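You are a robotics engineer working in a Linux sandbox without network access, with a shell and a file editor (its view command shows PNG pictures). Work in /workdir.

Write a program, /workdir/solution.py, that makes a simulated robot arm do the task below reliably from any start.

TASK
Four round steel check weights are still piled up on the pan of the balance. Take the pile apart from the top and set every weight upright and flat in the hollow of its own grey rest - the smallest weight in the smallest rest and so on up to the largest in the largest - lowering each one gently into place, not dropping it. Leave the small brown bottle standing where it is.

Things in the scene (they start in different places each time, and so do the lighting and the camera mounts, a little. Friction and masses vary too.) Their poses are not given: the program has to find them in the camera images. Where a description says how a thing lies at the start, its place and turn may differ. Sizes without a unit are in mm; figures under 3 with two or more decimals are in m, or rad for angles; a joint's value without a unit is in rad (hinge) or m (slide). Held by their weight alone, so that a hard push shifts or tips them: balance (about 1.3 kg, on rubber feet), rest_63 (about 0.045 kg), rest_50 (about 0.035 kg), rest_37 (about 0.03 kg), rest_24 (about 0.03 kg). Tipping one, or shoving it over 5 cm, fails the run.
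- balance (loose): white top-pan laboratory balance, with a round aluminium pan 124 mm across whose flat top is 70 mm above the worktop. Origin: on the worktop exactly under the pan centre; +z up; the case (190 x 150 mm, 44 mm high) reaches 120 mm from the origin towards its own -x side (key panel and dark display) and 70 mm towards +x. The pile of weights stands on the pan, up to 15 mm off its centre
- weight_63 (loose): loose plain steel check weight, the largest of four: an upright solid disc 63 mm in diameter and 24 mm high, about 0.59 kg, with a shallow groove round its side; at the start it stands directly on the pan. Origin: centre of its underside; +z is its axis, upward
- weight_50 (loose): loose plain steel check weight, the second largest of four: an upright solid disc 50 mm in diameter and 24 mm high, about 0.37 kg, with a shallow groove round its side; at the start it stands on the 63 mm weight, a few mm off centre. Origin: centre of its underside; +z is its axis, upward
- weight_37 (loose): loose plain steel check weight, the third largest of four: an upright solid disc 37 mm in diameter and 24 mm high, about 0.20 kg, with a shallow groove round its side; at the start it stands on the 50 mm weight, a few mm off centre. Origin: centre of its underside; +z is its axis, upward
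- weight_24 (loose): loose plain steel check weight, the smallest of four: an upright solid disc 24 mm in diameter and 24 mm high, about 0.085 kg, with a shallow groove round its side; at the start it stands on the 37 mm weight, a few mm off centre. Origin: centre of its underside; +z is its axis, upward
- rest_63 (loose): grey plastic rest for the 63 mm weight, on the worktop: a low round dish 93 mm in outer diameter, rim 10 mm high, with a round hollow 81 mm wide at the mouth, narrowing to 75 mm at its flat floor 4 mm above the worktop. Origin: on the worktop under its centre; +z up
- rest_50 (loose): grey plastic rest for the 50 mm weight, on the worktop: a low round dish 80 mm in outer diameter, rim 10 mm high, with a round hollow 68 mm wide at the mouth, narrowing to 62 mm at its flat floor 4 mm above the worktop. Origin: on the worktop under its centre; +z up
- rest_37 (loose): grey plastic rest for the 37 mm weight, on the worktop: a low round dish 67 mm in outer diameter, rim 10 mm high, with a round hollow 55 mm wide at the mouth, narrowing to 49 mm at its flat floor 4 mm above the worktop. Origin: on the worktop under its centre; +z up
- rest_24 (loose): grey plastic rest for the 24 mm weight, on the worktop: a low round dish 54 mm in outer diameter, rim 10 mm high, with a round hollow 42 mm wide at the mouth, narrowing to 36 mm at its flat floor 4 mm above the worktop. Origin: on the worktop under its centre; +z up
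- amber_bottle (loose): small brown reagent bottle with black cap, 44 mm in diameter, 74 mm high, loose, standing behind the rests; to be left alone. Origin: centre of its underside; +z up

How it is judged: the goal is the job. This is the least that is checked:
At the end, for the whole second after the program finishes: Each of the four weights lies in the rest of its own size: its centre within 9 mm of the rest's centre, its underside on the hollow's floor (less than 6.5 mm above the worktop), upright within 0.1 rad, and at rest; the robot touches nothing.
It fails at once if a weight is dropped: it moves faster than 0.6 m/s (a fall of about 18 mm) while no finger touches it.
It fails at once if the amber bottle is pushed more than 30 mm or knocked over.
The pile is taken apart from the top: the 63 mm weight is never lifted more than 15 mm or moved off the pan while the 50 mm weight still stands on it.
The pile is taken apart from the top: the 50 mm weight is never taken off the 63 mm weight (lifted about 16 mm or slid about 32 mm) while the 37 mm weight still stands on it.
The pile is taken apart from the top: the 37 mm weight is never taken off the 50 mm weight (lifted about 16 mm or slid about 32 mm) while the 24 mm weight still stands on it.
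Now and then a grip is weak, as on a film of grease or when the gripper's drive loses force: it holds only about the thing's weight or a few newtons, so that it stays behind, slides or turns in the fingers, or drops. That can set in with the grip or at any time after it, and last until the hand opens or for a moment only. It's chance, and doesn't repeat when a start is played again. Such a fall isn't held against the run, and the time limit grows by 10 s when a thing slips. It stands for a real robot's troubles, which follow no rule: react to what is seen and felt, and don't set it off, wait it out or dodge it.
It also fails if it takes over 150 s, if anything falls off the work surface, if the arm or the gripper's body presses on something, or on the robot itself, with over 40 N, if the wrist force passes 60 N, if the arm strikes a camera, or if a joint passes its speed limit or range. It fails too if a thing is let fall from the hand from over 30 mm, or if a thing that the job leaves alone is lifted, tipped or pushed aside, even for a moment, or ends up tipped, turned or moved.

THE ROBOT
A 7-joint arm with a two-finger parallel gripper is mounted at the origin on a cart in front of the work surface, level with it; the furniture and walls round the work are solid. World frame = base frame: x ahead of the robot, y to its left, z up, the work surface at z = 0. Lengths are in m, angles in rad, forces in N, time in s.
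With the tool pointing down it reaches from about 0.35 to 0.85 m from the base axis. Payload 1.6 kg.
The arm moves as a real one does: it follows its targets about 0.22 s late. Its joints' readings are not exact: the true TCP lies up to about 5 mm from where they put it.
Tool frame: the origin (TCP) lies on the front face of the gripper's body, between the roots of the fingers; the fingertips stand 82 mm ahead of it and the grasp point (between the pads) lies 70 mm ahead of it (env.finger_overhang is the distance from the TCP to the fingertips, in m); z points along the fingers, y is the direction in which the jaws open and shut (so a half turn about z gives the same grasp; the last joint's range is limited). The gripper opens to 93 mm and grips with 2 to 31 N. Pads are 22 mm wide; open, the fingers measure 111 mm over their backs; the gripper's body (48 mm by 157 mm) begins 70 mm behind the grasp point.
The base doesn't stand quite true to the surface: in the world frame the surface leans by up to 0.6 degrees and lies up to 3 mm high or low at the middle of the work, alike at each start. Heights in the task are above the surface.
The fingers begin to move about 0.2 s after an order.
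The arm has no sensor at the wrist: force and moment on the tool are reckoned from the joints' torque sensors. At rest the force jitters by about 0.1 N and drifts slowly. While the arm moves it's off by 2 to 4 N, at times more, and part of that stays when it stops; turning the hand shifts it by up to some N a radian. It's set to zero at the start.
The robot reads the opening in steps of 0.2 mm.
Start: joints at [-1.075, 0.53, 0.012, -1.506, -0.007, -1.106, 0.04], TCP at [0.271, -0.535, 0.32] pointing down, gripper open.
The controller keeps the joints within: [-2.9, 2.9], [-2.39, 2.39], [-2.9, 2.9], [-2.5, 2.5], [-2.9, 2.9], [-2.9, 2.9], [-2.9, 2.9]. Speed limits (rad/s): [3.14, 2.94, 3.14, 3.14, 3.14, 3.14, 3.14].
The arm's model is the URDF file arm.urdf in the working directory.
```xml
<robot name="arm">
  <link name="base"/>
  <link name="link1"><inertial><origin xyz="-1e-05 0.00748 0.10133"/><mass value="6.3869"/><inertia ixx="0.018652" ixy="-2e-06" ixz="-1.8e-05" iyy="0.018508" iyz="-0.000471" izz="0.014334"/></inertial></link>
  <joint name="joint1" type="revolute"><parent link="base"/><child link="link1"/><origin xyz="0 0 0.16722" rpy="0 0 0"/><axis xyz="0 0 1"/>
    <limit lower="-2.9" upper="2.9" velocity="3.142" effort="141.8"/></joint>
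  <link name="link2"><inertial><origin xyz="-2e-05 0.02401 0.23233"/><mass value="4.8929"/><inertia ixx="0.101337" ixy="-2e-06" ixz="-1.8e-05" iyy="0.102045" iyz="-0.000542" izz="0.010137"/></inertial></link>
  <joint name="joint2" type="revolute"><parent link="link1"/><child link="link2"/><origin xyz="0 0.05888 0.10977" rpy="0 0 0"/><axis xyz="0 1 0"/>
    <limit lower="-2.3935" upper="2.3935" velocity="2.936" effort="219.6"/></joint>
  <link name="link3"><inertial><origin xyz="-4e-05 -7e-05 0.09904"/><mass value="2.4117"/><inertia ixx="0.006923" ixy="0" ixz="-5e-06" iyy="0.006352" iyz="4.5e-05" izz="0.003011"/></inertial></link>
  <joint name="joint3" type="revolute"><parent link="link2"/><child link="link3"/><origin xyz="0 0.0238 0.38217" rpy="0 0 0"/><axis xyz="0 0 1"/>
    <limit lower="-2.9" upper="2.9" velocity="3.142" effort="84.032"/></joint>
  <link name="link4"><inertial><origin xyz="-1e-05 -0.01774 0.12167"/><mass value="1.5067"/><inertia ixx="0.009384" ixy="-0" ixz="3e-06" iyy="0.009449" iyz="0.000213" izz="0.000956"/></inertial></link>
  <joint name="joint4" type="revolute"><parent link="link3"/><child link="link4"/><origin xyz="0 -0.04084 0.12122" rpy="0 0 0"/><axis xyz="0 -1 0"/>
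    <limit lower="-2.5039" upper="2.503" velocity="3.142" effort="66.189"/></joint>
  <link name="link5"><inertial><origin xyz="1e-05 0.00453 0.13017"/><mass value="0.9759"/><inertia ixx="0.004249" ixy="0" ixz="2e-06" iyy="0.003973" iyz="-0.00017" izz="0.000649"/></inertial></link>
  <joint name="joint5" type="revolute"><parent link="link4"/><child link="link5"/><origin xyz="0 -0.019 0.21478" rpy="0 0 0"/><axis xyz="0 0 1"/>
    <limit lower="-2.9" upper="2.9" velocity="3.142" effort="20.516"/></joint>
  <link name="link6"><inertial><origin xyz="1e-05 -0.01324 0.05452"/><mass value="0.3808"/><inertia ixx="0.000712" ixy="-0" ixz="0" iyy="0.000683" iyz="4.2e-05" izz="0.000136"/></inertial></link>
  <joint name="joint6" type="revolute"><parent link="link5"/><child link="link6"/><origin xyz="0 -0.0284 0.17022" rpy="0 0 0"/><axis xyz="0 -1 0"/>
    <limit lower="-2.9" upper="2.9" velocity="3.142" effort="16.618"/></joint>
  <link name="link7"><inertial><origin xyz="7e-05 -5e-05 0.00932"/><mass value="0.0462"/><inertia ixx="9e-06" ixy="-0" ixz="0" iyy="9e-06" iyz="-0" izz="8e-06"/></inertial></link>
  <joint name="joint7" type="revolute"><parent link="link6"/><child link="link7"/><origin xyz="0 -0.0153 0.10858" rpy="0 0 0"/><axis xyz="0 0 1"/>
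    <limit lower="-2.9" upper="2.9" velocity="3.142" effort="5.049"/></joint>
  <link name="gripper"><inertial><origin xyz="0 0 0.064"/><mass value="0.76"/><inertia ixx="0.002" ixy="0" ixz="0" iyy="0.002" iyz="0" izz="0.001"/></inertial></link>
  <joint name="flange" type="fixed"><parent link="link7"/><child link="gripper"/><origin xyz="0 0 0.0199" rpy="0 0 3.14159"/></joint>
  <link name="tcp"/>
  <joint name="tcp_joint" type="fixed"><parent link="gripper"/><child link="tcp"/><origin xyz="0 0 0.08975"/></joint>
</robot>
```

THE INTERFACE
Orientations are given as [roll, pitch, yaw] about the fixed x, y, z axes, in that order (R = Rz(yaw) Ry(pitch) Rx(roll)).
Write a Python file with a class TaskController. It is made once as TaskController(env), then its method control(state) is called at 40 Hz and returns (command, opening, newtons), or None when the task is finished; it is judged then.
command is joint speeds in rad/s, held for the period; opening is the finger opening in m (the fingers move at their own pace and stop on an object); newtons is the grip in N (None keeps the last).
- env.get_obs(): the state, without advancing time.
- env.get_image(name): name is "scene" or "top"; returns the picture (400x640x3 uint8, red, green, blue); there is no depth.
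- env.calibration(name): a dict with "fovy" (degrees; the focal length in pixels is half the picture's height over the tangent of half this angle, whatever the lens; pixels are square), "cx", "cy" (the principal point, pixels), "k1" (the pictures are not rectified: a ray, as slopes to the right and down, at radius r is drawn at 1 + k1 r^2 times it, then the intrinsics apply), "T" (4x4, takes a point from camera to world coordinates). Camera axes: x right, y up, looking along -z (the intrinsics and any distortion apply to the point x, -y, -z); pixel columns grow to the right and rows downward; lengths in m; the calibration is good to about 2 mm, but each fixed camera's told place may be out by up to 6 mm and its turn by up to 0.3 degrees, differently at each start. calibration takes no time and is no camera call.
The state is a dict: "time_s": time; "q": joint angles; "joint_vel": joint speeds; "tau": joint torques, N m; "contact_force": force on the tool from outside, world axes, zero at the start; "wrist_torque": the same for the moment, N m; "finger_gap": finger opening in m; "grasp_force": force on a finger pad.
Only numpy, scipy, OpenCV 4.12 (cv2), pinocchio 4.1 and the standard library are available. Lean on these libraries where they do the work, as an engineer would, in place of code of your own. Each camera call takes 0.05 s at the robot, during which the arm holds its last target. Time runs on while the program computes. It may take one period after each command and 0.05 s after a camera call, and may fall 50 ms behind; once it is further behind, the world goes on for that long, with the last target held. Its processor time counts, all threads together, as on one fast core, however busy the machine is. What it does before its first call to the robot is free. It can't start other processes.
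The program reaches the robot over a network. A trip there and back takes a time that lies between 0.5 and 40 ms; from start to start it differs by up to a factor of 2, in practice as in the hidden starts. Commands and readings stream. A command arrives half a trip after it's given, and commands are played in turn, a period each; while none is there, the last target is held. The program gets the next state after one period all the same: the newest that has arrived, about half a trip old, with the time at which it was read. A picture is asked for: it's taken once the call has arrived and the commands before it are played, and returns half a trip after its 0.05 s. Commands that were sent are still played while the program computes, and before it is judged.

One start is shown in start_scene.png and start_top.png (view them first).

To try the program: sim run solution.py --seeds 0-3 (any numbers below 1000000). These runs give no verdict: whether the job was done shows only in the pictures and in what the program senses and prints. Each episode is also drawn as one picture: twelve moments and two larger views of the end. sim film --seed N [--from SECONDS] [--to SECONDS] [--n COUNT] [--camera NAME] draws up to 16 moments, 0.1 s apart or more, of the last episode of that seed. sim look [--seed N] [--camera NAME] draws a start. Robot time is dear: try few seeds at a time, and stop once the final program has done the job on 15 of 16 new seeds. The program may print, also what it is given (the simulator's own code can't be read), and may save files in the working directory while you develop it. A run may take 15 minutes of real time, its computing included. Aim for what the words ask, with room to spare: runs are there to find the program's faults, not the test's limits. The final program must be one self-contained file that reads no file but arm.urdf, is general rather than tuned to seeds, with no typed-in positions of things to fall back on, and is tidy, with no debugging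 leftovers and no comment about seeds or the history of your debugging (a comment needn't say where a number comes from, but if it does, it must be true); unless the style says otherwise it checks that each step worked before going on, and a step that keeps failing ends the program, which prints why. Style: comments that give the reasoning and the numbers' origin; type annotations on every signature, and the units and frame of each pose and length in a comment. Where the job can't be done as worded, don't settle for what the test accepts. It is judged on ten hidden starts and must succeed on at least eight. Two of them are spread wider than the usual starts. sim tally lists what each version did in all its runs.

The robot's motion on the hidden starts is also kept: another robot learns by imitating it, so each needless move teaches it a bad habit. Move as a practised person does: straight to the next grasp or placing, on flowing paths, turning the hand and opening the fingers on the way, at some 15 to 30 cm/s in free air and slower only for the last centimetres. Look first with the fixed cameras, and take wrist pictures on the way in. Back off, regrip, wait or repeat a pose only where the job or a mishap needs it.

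```bash
cd /workdir; ls -la; cat arm.urdf | head -50; sim --help; nproc; python3 -V
```

View /workdir/start_scene.png

View /workdir/start_top.png

```text
total 696
drwxr-xr-x  3 agent agent   4096 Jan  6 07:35 .
drwxr-xr-x 23 root  root    4096 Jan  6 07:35 ..
-rw-r--r--  1 agent agent   3467 Jan  1  1970 arm.urdf
drwxr-xr-x  2 agent agent   4096 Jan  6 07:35 pics
-rw-r--r--  1 agent agent 273127 Jan  1  1970 start_scene.png
-rw-r--r--  1 agent agent 418666 Jan  1  1970 start_top.png
<robot name="arm">
  <link name="base"/>
  <link name="link1"><inertial><origin xyz="-1e-05 0.00748 0.10133"/><mass value="6.3869"/><inertia ixx="0.018652" ixy="-2e-06" ixz="-1.8e-05" iyy="0.018508" iyz="-0.000471" izz="0.014334"/></inertial></link>
  <joint name="joint1" type="revolute"><parent link="base"/><child link="link1"/><origin xyz="0 0 0.16722" rpy="0 0 0"/><axis xyz="0 0 1"/>
    <limit lower="-2.9" upper="2.9" velocity="3.142" effort="141.8"/></joint>
  <link name="link2"><inertial><origin xyz="-2e-05 0.02401 0.23233"/><mass value="4.8929"/><inertia ixx="0.101337" ixy="-2e-06" ixz="-1.8e-05" iyy="0.102045" iyz="-0.000542" izz="0.010137"/></inertial></link>
  <joint name="joint2" type="revolute"><parent link="link1"/><child link="link2"/><origin xyz="0 0.05888 0.10977" rpy="0 0 0"/><axis xyz="0 1 0"/>
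    <limit lower="-2.3935" upper="2.3935" velocity="2.936" effort="219.6"/></joint>
  <link name="link3"><inertial><origin xyz="-4e-05 -7e-05 0.09904"/><mass value="2.4117"/><inertia ixx="0.006923" ixy="0" ixz="-5e-06" iyy="0.006352" iyz="4.5e-05" izz="0.003011"/></inertial></link>
  <joint name="joint3" type="revolute"><parent link="link2"/><child link="link3"/><origin xyz="0 0.0238 0.38217" rpy="0 0 0"/><axis xyz="0 0 1"/>
    <limit lower="-2.9" upper="2.9" velocity="3.142" effort="84.032"/></joint>
  <link name="link4"><inertial><origin xyz="-1e-05 -0.01774 0.12167"/><mass value="1.5067"/><inertia ixx="0.009384" ixy="-0" ixz="3e-06" iyy="0.009449" iyz="0.000213" izz="0.000956"/></inertial></link>
  <joint name="joint4" type="revolute"><parent link="link3"/><child link="link4"/><origin xyz="0 -0.04084 0.12122" rpy="0 0 0"/><axis xyz="0 -1 0"/>
    <limit lower="-2.5039" upper="2.503" velocity="3.142" effort="66.189"/></joint>
  <link name="link5"><inertial><origin xyz="1e-05 0.00453 0.13017"/><mass value="0.9759"/><inertia ixx="0.004249" ixy="0" ixz="2e-06" iyy="0.003973" iyz="-0.00017" izz="0.000649"/></inertial></link>
  <joint name="joint5" type="revolute"><parent link="link4"/><child link="link5"/><origin xyz="0 -0.019 0.21478" rpy="0 0 0"/><axis xyz="0 0 1"/>
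    <limit lower="-2.9" upper="2.9" velocity="3.142" effort="20.516"/></joint>
  <link name="link6"><inertial><origin xyz="1e-05 -0.01324 0.05452"/><mass value="0.3808"/><inertia ixx="0.000712" ixy="-0" ixz="0" iyy="0.000683" iyz="4.2e-05" izz="0.000136"/></inertial></link>
  <joint name="joint6" type="revolute"><parent link="link5"/><child link="link6"/><origin xyz="0 -0.0284 0.17022" rpy="0 0 0"/><axis xyz="0 -1 0"/>
    <limit lower="-2.9" upper="2.9" velocity="3.142" effort="16.618"/></joint>
  <link name="link7"><inertial><origin xyz="7e-05 -5e-05 0.00932"/><mass value="0.0462"/><inertia ixx="9e-06" ixy="-0" ixz="0" iyy="9e-06" iyz="-0" izz="8e-06"/></inertial></link>
  <joint name="joint7" type="revolute"><parent link="link6"/><child link="link7"/><origin xyz="0 -0.0153 0.10858" rpy="0 0 0"/><axis xyz="0 0 1"/>
    <limit lower="-2.9" upper="2.9" velocity="3.142" effort="5.049"/></joint>
  <link name="gripper"><inertial><origin xyz="0 0 0.064"/><mass value="0.76"/><inertia ixx="0.002" ixy="0" ixz="0" iyy="0.002" iyz="0" izz="0.001"/></inertial></link>
  <joint name="flange" type="fixed"><parent link="link7"/><child link="gripper"/><origin xyz="0 0 0.0199" rpy="0 0 3.14159"/></joint>
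  <link name="tcp"/>
  <joint name="tcp_joint" type="fixed"><parent link="gripper"/><child link="tcp"/><origin xyz="0 0 0.08975"/></joint>
</robot>usage: sim [-h] {run,look,film,tally} ...

positional arguments:
  {run,look,film,tally}

options:
  -h, --help            show this help message and exit
4
Python 3.13.15
```

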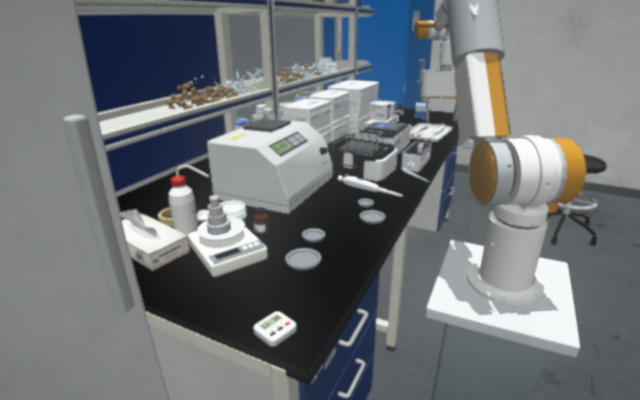

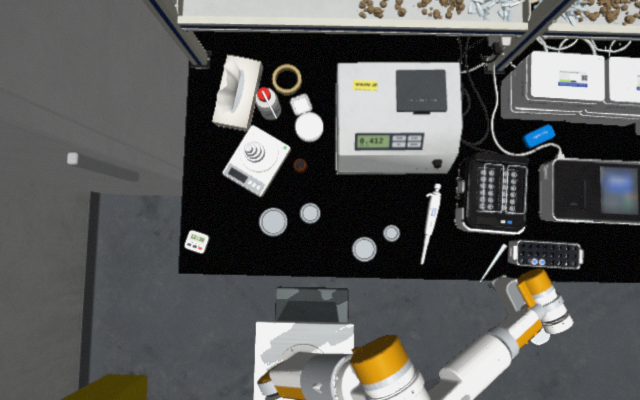

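```bash
cd /workdir; for c in run look film tally; do sim $c --help; done; ls pics; sim tally
cat > probe.py <<'E'
import numpy as np, cv2, pickle, time
class TaskController:
    def __init__(s, env):
        s.env=env
        d={}
        for n in ("scene","top"):
            d[n]=(env.calibration(n),[env.get_image(n) for _ in range(4)])
            print(d[n][0])
        print(env.get_obs(), env.finger_overhang, [a for a in dir(env) if a[0]!='_'])
        import os; os.makedirs('data',exist_ok=True)
        pickle.dump(d,open(f'data/start_{time.time_ns()}.pkl','wb'))
    def control(s,state): return None
E
sim run probe.py --seeds 0-1; ls data pics
```

```text
usage: sim run [-h] [--seeds SEEDS] [--film] program

positional arguments:
  program

options:
  -h, --help     show this help message and exit
  --seeds SEEDS
  --film
usage: sim look [-h] [--seed SEED] [--camera CAMERA]

options:
  -h, --help       show this help message and exit
  --seed SEED
  --camera CAMERA
usage: sim film [-h] [--seed SEED] [--from START] [--to STOP] [--n N]
                [--camera CAMERA]

options:
  -h, --help       show this help message and exit
  --seed SEED
  --from START
  --to STOP
  --n N
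  --camera CAMERA
usage: sim tally [-h] [program]

positional arguments:
  program

options:
  -h, --help  show this help message and exit
no runs yet
seed 0: ran (1.76 s)
  peaks (forces smoothed over 0.04 s; joint_speed as a share of its limit): {'wrist_N': 0.02, 'joint_speed': 0.0}
  printed:
    {'fovy': 54.44213448280263, 'cx': 317.45727809422334, 'cy': 194.53088579737036, 'k1': -0.0807689421297113, 'T': array([[-0.90387581,  0.14549615, -0.40229268,  0.06339064],
           [-0.4270578 , -0.362067  ,  0.82857053,  0.84687278],
           [-0.02510308,  0.92072708,  0.38939887,  0.53497405],
           [ 0.        ,  0.        ,  0.        ,  1.        ]])}
    {'fovy': 49.750752050083854, 'cx': 323.3112571318518, 'cy': 195.68828169396835, 'k1': -0.023291217192147943, 'T': array([[ 0.00266745,  0.99704181, -0.07681475,  0.44245471],
           [-0.99998027,  0.00309634,  0.00546495, -0.03432333],
           [ 0.00568663,  0.07679865,  0.99703041,  1.41869732],
           [ 0.        ,  0.        ,  0.        ,  1.        ]])}
    {'time_s': 0.4583, 'q': array([-1.07480865,  0.53068284,  0.01187175, -1.50616593, -0.00657987,
           -1.10611823,  0.0404008 ]), 'joint_vel': array([ 5.21532612e-04, -4.64788530e-05,  2.81064744e-04, -6.18481210e-04,
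           -2.29945845e-05, -7.46896614e-05,  4.54174948e-05]), 'tau': array([ 1.07137169e-02, -2.92559091e+01, -1.27088271e+00,  8.59506368e+00,
           -4.19689373e-01,  3.79327170e-03, -3.82123519e-03]), 'contact_force': array([ 0.0127452 , -0.12453842,  0.02626852]), 'wrist_torque': array([-0.01027239,  0.00837371, -0.00195516]), 'grasp_force': 0.0, 'finger_gap': 0.09316700000000001} 0.0817 ['MotionError', 'calibration', 'finger_overhang', 'get_image', 'get_obs']
seed 1: ran (1.75 s)
  peaks (forces smoothed over 0.04 s; joint_speed as a share of its limit): {'wrist_N': 0.02, 'joint_speed': 0.0}
  printed:
    {'fovy': 54.44213448280263, 'cx': 317.45727809422334, 'cy': 194.53088579737036, 'k1': -0.0807689421297113, 'T': array([[-0.88680679,  0.17773755, -0.42659474,  0.07955105],
           [-0.46209956, -0.35329887,  0.81341497,  0.86526852],
           [-0.00614105,  0.91847116,  0.39544028,  0.53763286],
           [ 0.        ,  0.        ,  0.        ,  1.        ]])}
    {'fovy': 49.750752050083854, 'cx': 323.3112571318518, 'cy': 195.68828169396835, 'k1': -0.023291217192147943, 'T': array([[-0.0193301 ,  0.99844674, -0.05225373,  0.44224885],
           [-0.99976686, -0.01879987,  0.0106199 , -0.04503217],
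           [ 0.00962104,  0.05244684,  0.99857737,  1.41425646],
           [ 0.        ,  0.        ,  0.        ,  1.        ]])}
    {'time_s': 0.45, 'q': array([-1.07480012,  0.530677  ,  0.01187118, -1.5061597 , -0.00658161,
           -1.10611889,  0.04039969]), 'joint_vel': array([-0.00113643, -0.00064623,  0.00034837,  0.00022539,  0.00018473,
           -0.00022103,  0.00096945]), 'tau': array([-2.17814714e-02, -2.92369436e+01, -1.30810571e+00,  8.61759698e+00,
           -4.28622715e-01,  8.82985598e-04,  5.45373283e-03]), 'contact_force': array([-0.00569277,  0.01528932,  0.17956302]), 'wrist_torque': array([ 0.00395841, -0.0038974 , -0.00404063]), 'grasp_force': 0.0, 'finger_gap': 0.09316700000000001} 0.0817 ['MotionError', 'calibration', 'finger_overhang', 'get_image', 'get_obs']
2 run
data:
start_1799220937425299912.pkl
start_1799220937453957502.pkl

pics:
```

```bash
cd /workdir; sim look --seed 2; ls -R . | head -30; sim look --seed 2 --camera foo
sed -i '/print/d' probe.py; sim run probe.py --seeds 2-15 | grep -c ran; ls data pics
```

```text
picture: /workdir/pics/look_1.png
.:
arm.urdf
data
pics
probe.py
start_scene.png
start_top.png

./data:
start_1799220937425299912.pkl
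start_1799220937453957502.pkl

./pics:
look_1.png
14
data:
start_1799220937425299912.pkl
start_1799220937453957502.pkl
start_1799220951793791949.pkl
start_1799220952555945294.pkl
start_1799220953853252392.pkl
start_1799220953932295069.pkl
start_1799220958728716729.pkl
start_1799220960416163296.pkl
start_1799220961005386098.pkl
start_1799220961144659857.pkl
start_1799220964750127946.pkl
start_1799220966330453146.pkl
start_1799220967003147548.pkl
start_1799220967815773839.pkl
start_1799220969704071979.pkl
start_1799220971320846126.pkl

pics:
look_1.png
refused: cameras: scene, top
```

```bash
cd /workdir; cat > mont.py <<'E'
import pickle,glob,cv2,numpy as np
fs=sorted(glob.glob('data/start_*'))
D=[pickle.load(open(f,'rb')) for f in fs]
def m(n,x0,x1,y0,y1,s):
    ims=[cv2.resize(d[n][1][0][y0:y1,x0:x1,::-1],None,fx=s,fy=s,interpolation=cv2.INTER_CUBIC) for d in D]
    cv2.imwrite(f'm_{n}.png',np.vstack([np.hstack(ims[i:i+4]) for i in range(0,16,4)]))
m('top',170,470,90,300,1.6); m('scene',140,440,150,330,1.6)
d=D[0]
for n in ('top','scene'):
    a=np.array(d[n][1],float); print(a.std(0).mean())
cv2.imwrite('z.png',np.hstack([cv2.resize(d['top'][1][0][110:270,210:410,::-1],None,fx=5,fy=5,interpolation=cv2.INTER_CUBIC),cv2.resize(d['scene'][1][0][160:320,180:380,::-1],None,fx=5,fy=5,interpolation=cv2.INTER_CUBIC)]))
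E
python3 mont.py
```

View /workdir/m_top.png

View /workdir/m_scene.png

View /workdir/z.png

```text
1.6098697091219576
0.32614773179072837
```

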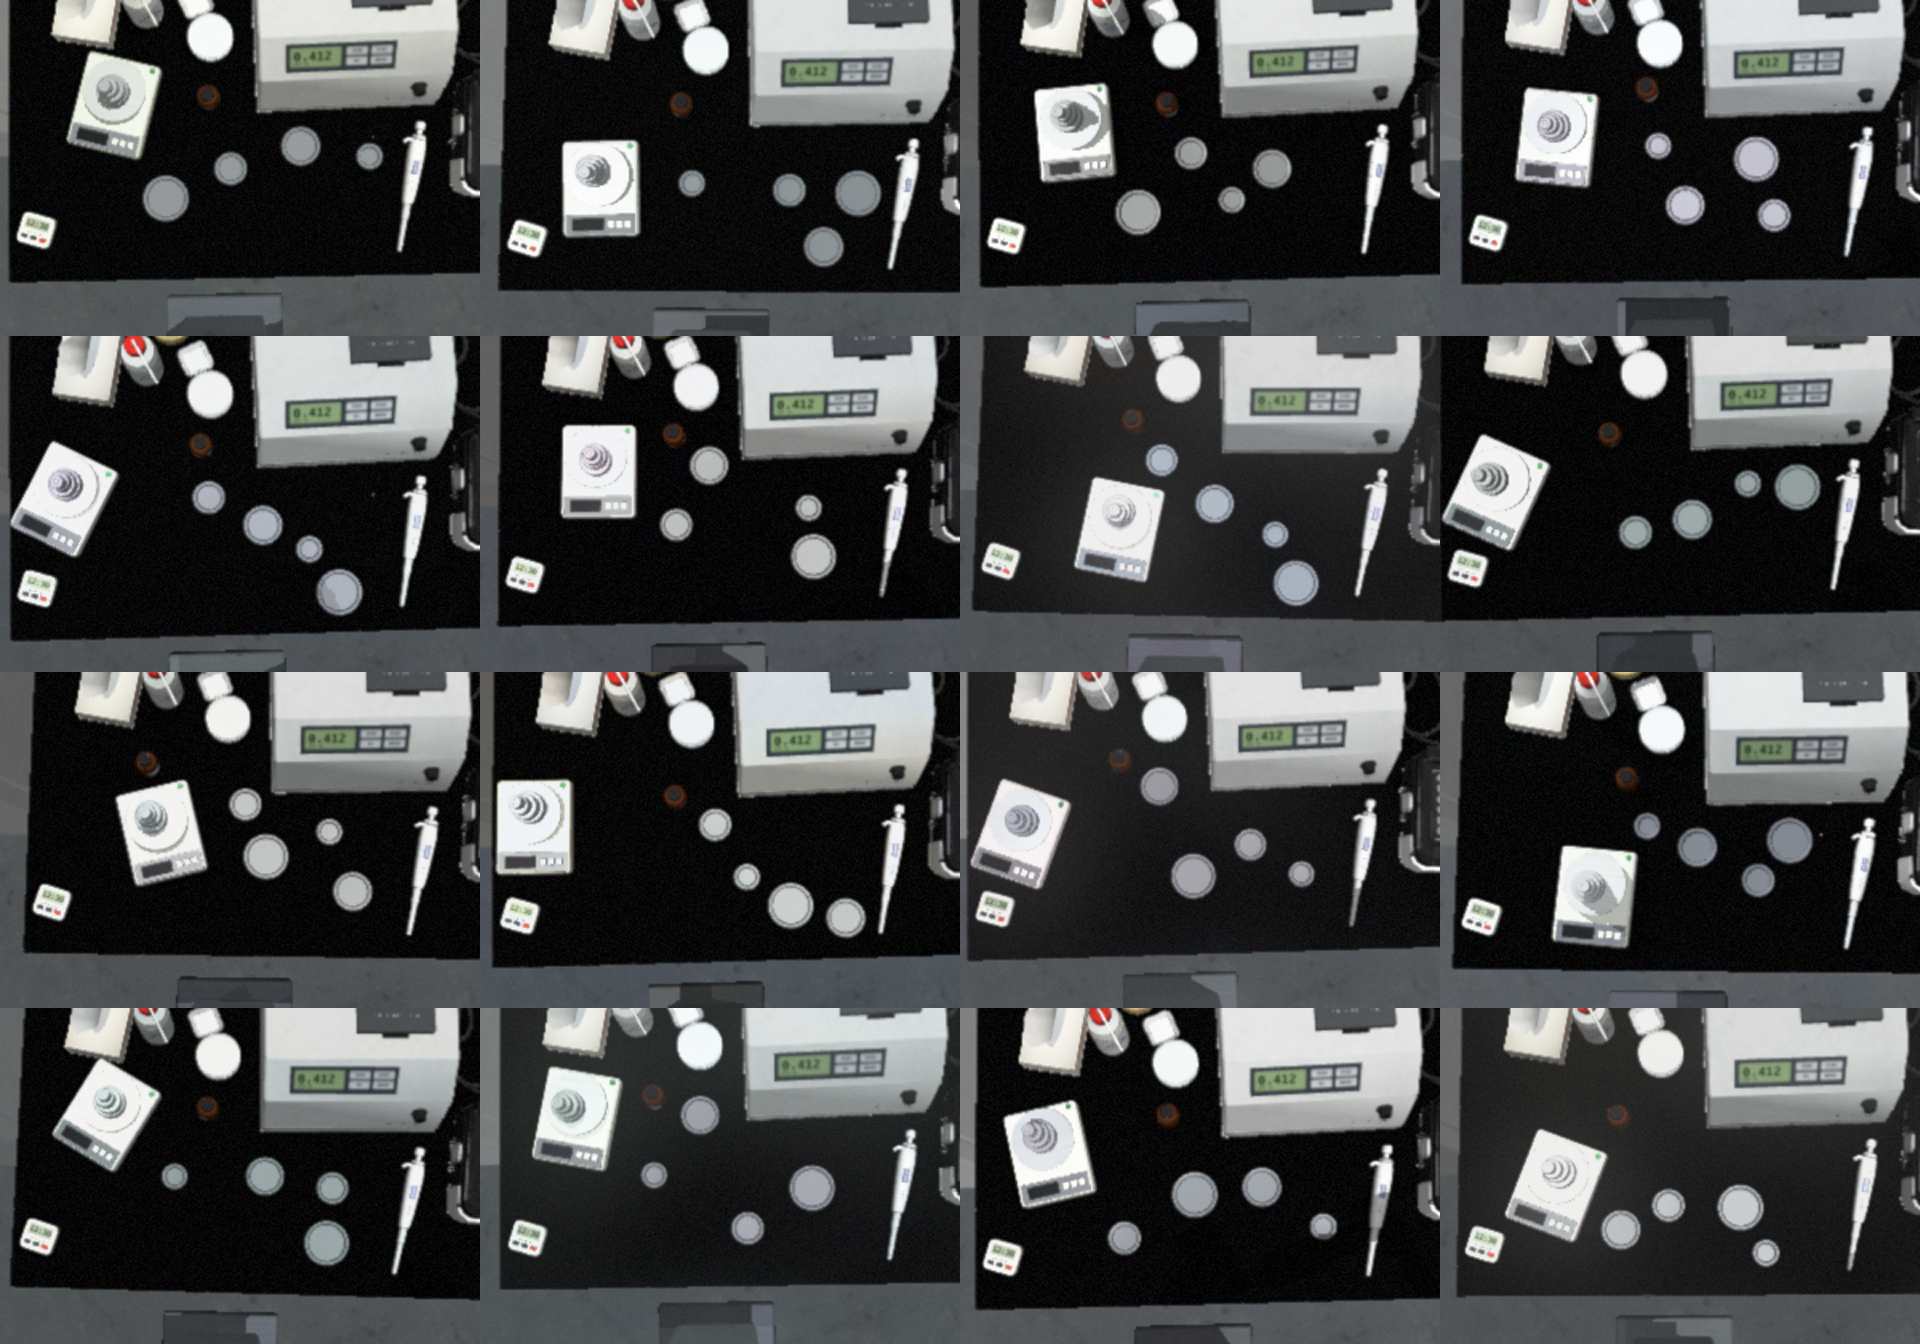

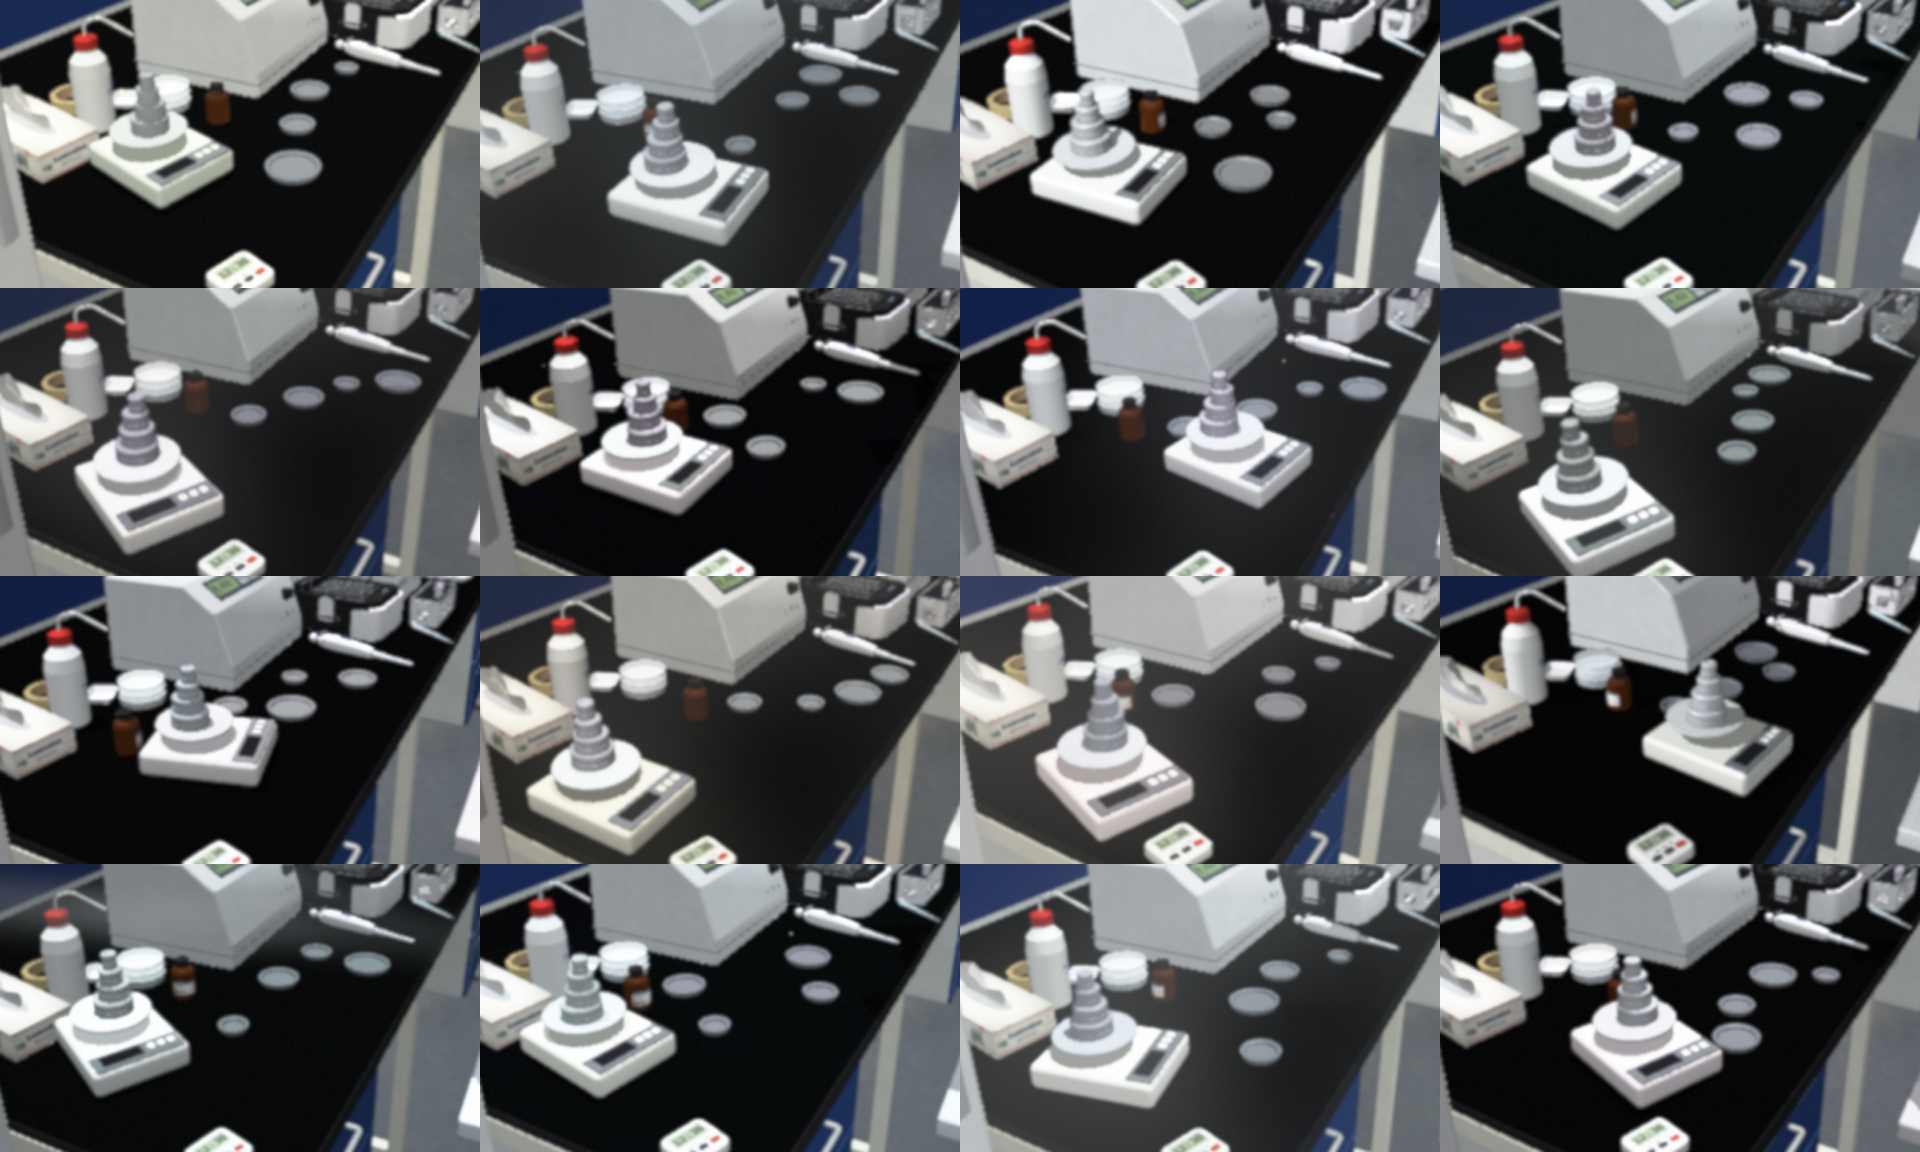

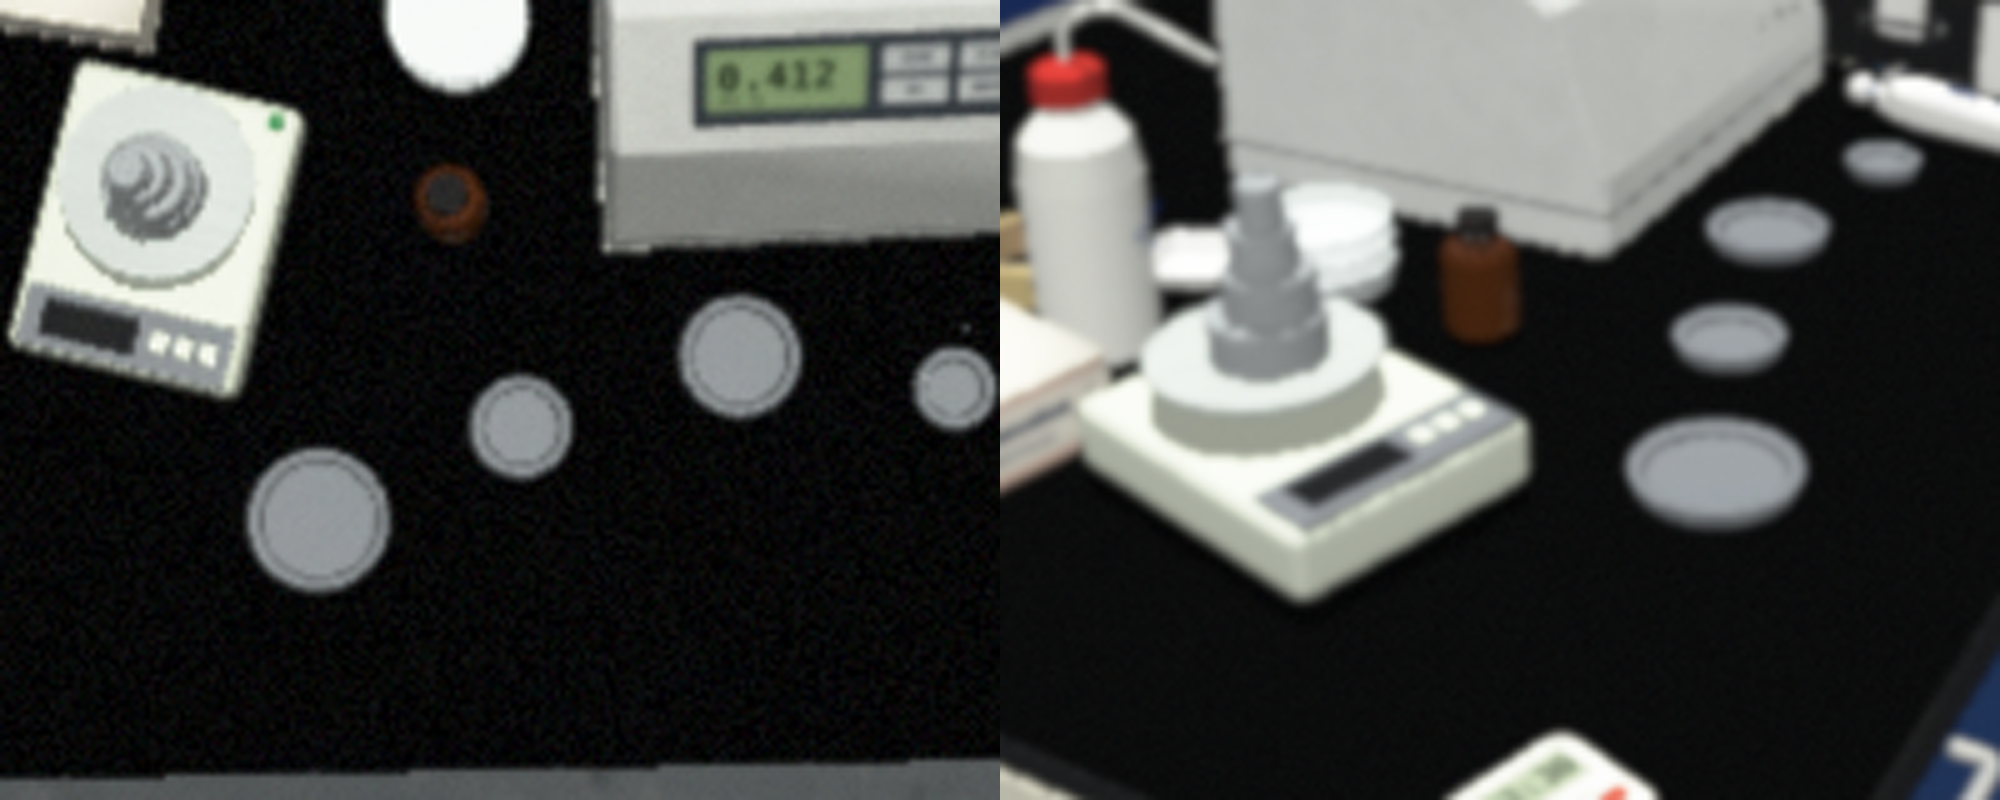

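```bash
cd /workdir; cat > probe2.py <<'E'
import numpy as np, cv2, pickle, time, pinocchio as pin
class TaskController:
    def __init__(s, env):
        s.env=env
        s.m=pin.buildModelFromUrdf('arm.urdf'); s.d=s.m.createData(); s.f=s.m.getFrameId('tcp')
        s.st=env.get_obs(); s.q=s.st['q'].copy(); s.log=[]; s.shots=[]; s.op=0.093
        s.cal={n:env.calibration(n) for n in('scene','top')}
        s.g=s.run()
    def fk(s,q):
        pin.framesForwardKinematics(s.m,s.d,q); return s.d.oMf[s.f].copy()
    def ik(s,p,R,q):
        q=q.copy()
        for i in range(3):
            M=s.fk(q); J=pin.computeFrameJacobian(s.m,s.d,q,s.f,pin.LOCAL_WORLD_ALIGNED)
            e=np.r_[p-M.translation,pin.log3(R@M.rotation.T)]
            Ji=np.linalg.pinv(J); n=np.zeros(7); n[2]=-0.05*q[2]
            q+=Ji@e+(np.eye(7)-Ji@J)@n
        return q
    def move(s,p,yaw,T):
        M=s.fk(s.q); R=pin.rpy.rpyToMatrix(np.pi,0,yaw); w=pin.log3(R@M.rotation.T); n=int(T*40)
        for i in range(1,n+1):
            u=i/n; u=u**3*(10-15*u+6*u*u)
            q=s.ik(M.translation+u*(np.array(p)-M.translation),pin.exp3(u*w)@M.rotation,s.q)
            v=(q-s.q)*40; s.q=q; yield v
        for i in range(28): yield np.zeros(7)
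        s.shot()
    def shot(s):
        s.shots.append((s.st,{n:s.env.get_image(n) for n in s.cal}))
    def run(s):
        M=s.fk(s.q); y0=pin.rpy.matrixToRpy(M.rotation); print(y0); y0=y0[2]
        s.shot()
        b=np.pi if abs(y0)>np.pi/2 else 0
        yield from s.move([0.45,-0.2,0.32],b,2)
        yield from s.move([0.5,0.05,0.30],b,1.5)
        yield from s.move([0.58,0.25,0.28],b,1.5)
        yield from s.move([0.58,0.25,0.28],b+0.6,1)
        yield from s.move([0.58,0.25,0.28],b-0.6,1.4)
        s.op=0.05
        yield from s.move([0.58,0.25,0.28],b-1.1,1)
        yield from s.move([0.5,-0.1,0.28],b-1.1,1.8)
        yield from s.move([0.5,-0.1,0.13],b-1.1,1.2)
        yield from s.move([0.5,-0.1,0.13],b,1.4)
        pickle.dump((s.cal,s.shots,s.log),open(f'data/hand_{time.time_ns()}.pkl','wb'))
    def control(s,state):
        s.st=state; s.log.append((state,s.q.copy(),s.op))
        v=next(s.g,None)
        return None if v is None else (v,s.op,20)
E
sim run probe2.py --seeds 0
cat > v2.py <<'E'
import pickle,glob,cv2,numpy as np,pinocchio as pin
from geo import *
cal,shots,log=pickle.load(open(sorted(glob.glob('data/hand_*'))[-1],'rb'))
for n in cal:
    ims=[]
    for st,im in shots:
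        M=fk(st['q']); u=proj(cal[n],M.act(np.array([0,0,.04]))[None])[0]
        ims.append(cv2.resize(cv2.getRectSubPix(im[n][:,:,::-1].copy(),(100,100),tuple(u)),None,fx=4,fy=4,interpolation=cv2.INTER_CUBIC))
    cv2.imwrite(f'h_{n}.png',np.vstack([np.hstack(ims[:5]),np.hstack(ims[5:])]))
E
cat > geo.py <<'E'
import numpy as np,pinocchio as pin
m=pin.buildModelFromUrdf('arm.urdf'); d=m.createData(); F=m.getFrameId('tcp')
def fk(q):
    pin.framesForwardKinematics(m,d,q); return d.oMf[F].copy()
def proj(c,P):
    T=c['T']; p=(P-T[:3,3])@T[:3,:3]; s=np.stack([p[...,0],-p[...,1]],-1)/-p[...,2:]
    s=s*(1+c['k1']*(s*s).sum(-1,keepdims=True)); return s*200/np.tan(np.radians(c['fovy'])/2)+[c['cx'],c['cy']]
def back(c,u,z):
    s0=(np.asarray(u,float)-[c['cx'],c['cy']])/(200/np.tan(np.radians(c['fovy'])/2)); s=s0
    for i in range(8): s=s0/(1+c['k1']*(s*s).sum(-1,keepdims=True))
    r=np.stack([s[...,0],-s[...,1],-np.ones(s.shape[:-1])],-1)@c['T'][:3,:3].T; o=c['T'][:3,3]
    return o+r*((z-o[2])/r[...,2:])
E
python3 v2.py
```

View /workdir/h_scene.png

View /workdir/h_top.png

```text
seed 0: ran (21.61 s)
  peaks (forces smoothed over 0.04 s; joint_speed as a share of its limit): {'wrist_N': 0.56, 'joint_speed': 0.46}
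  printed:
    [-3.14151234e+00  1.34981861e-03 -1.10200738e+00]
seed 0 drawn, picture: /workdir/pics/film_17_0.png
1 run
```

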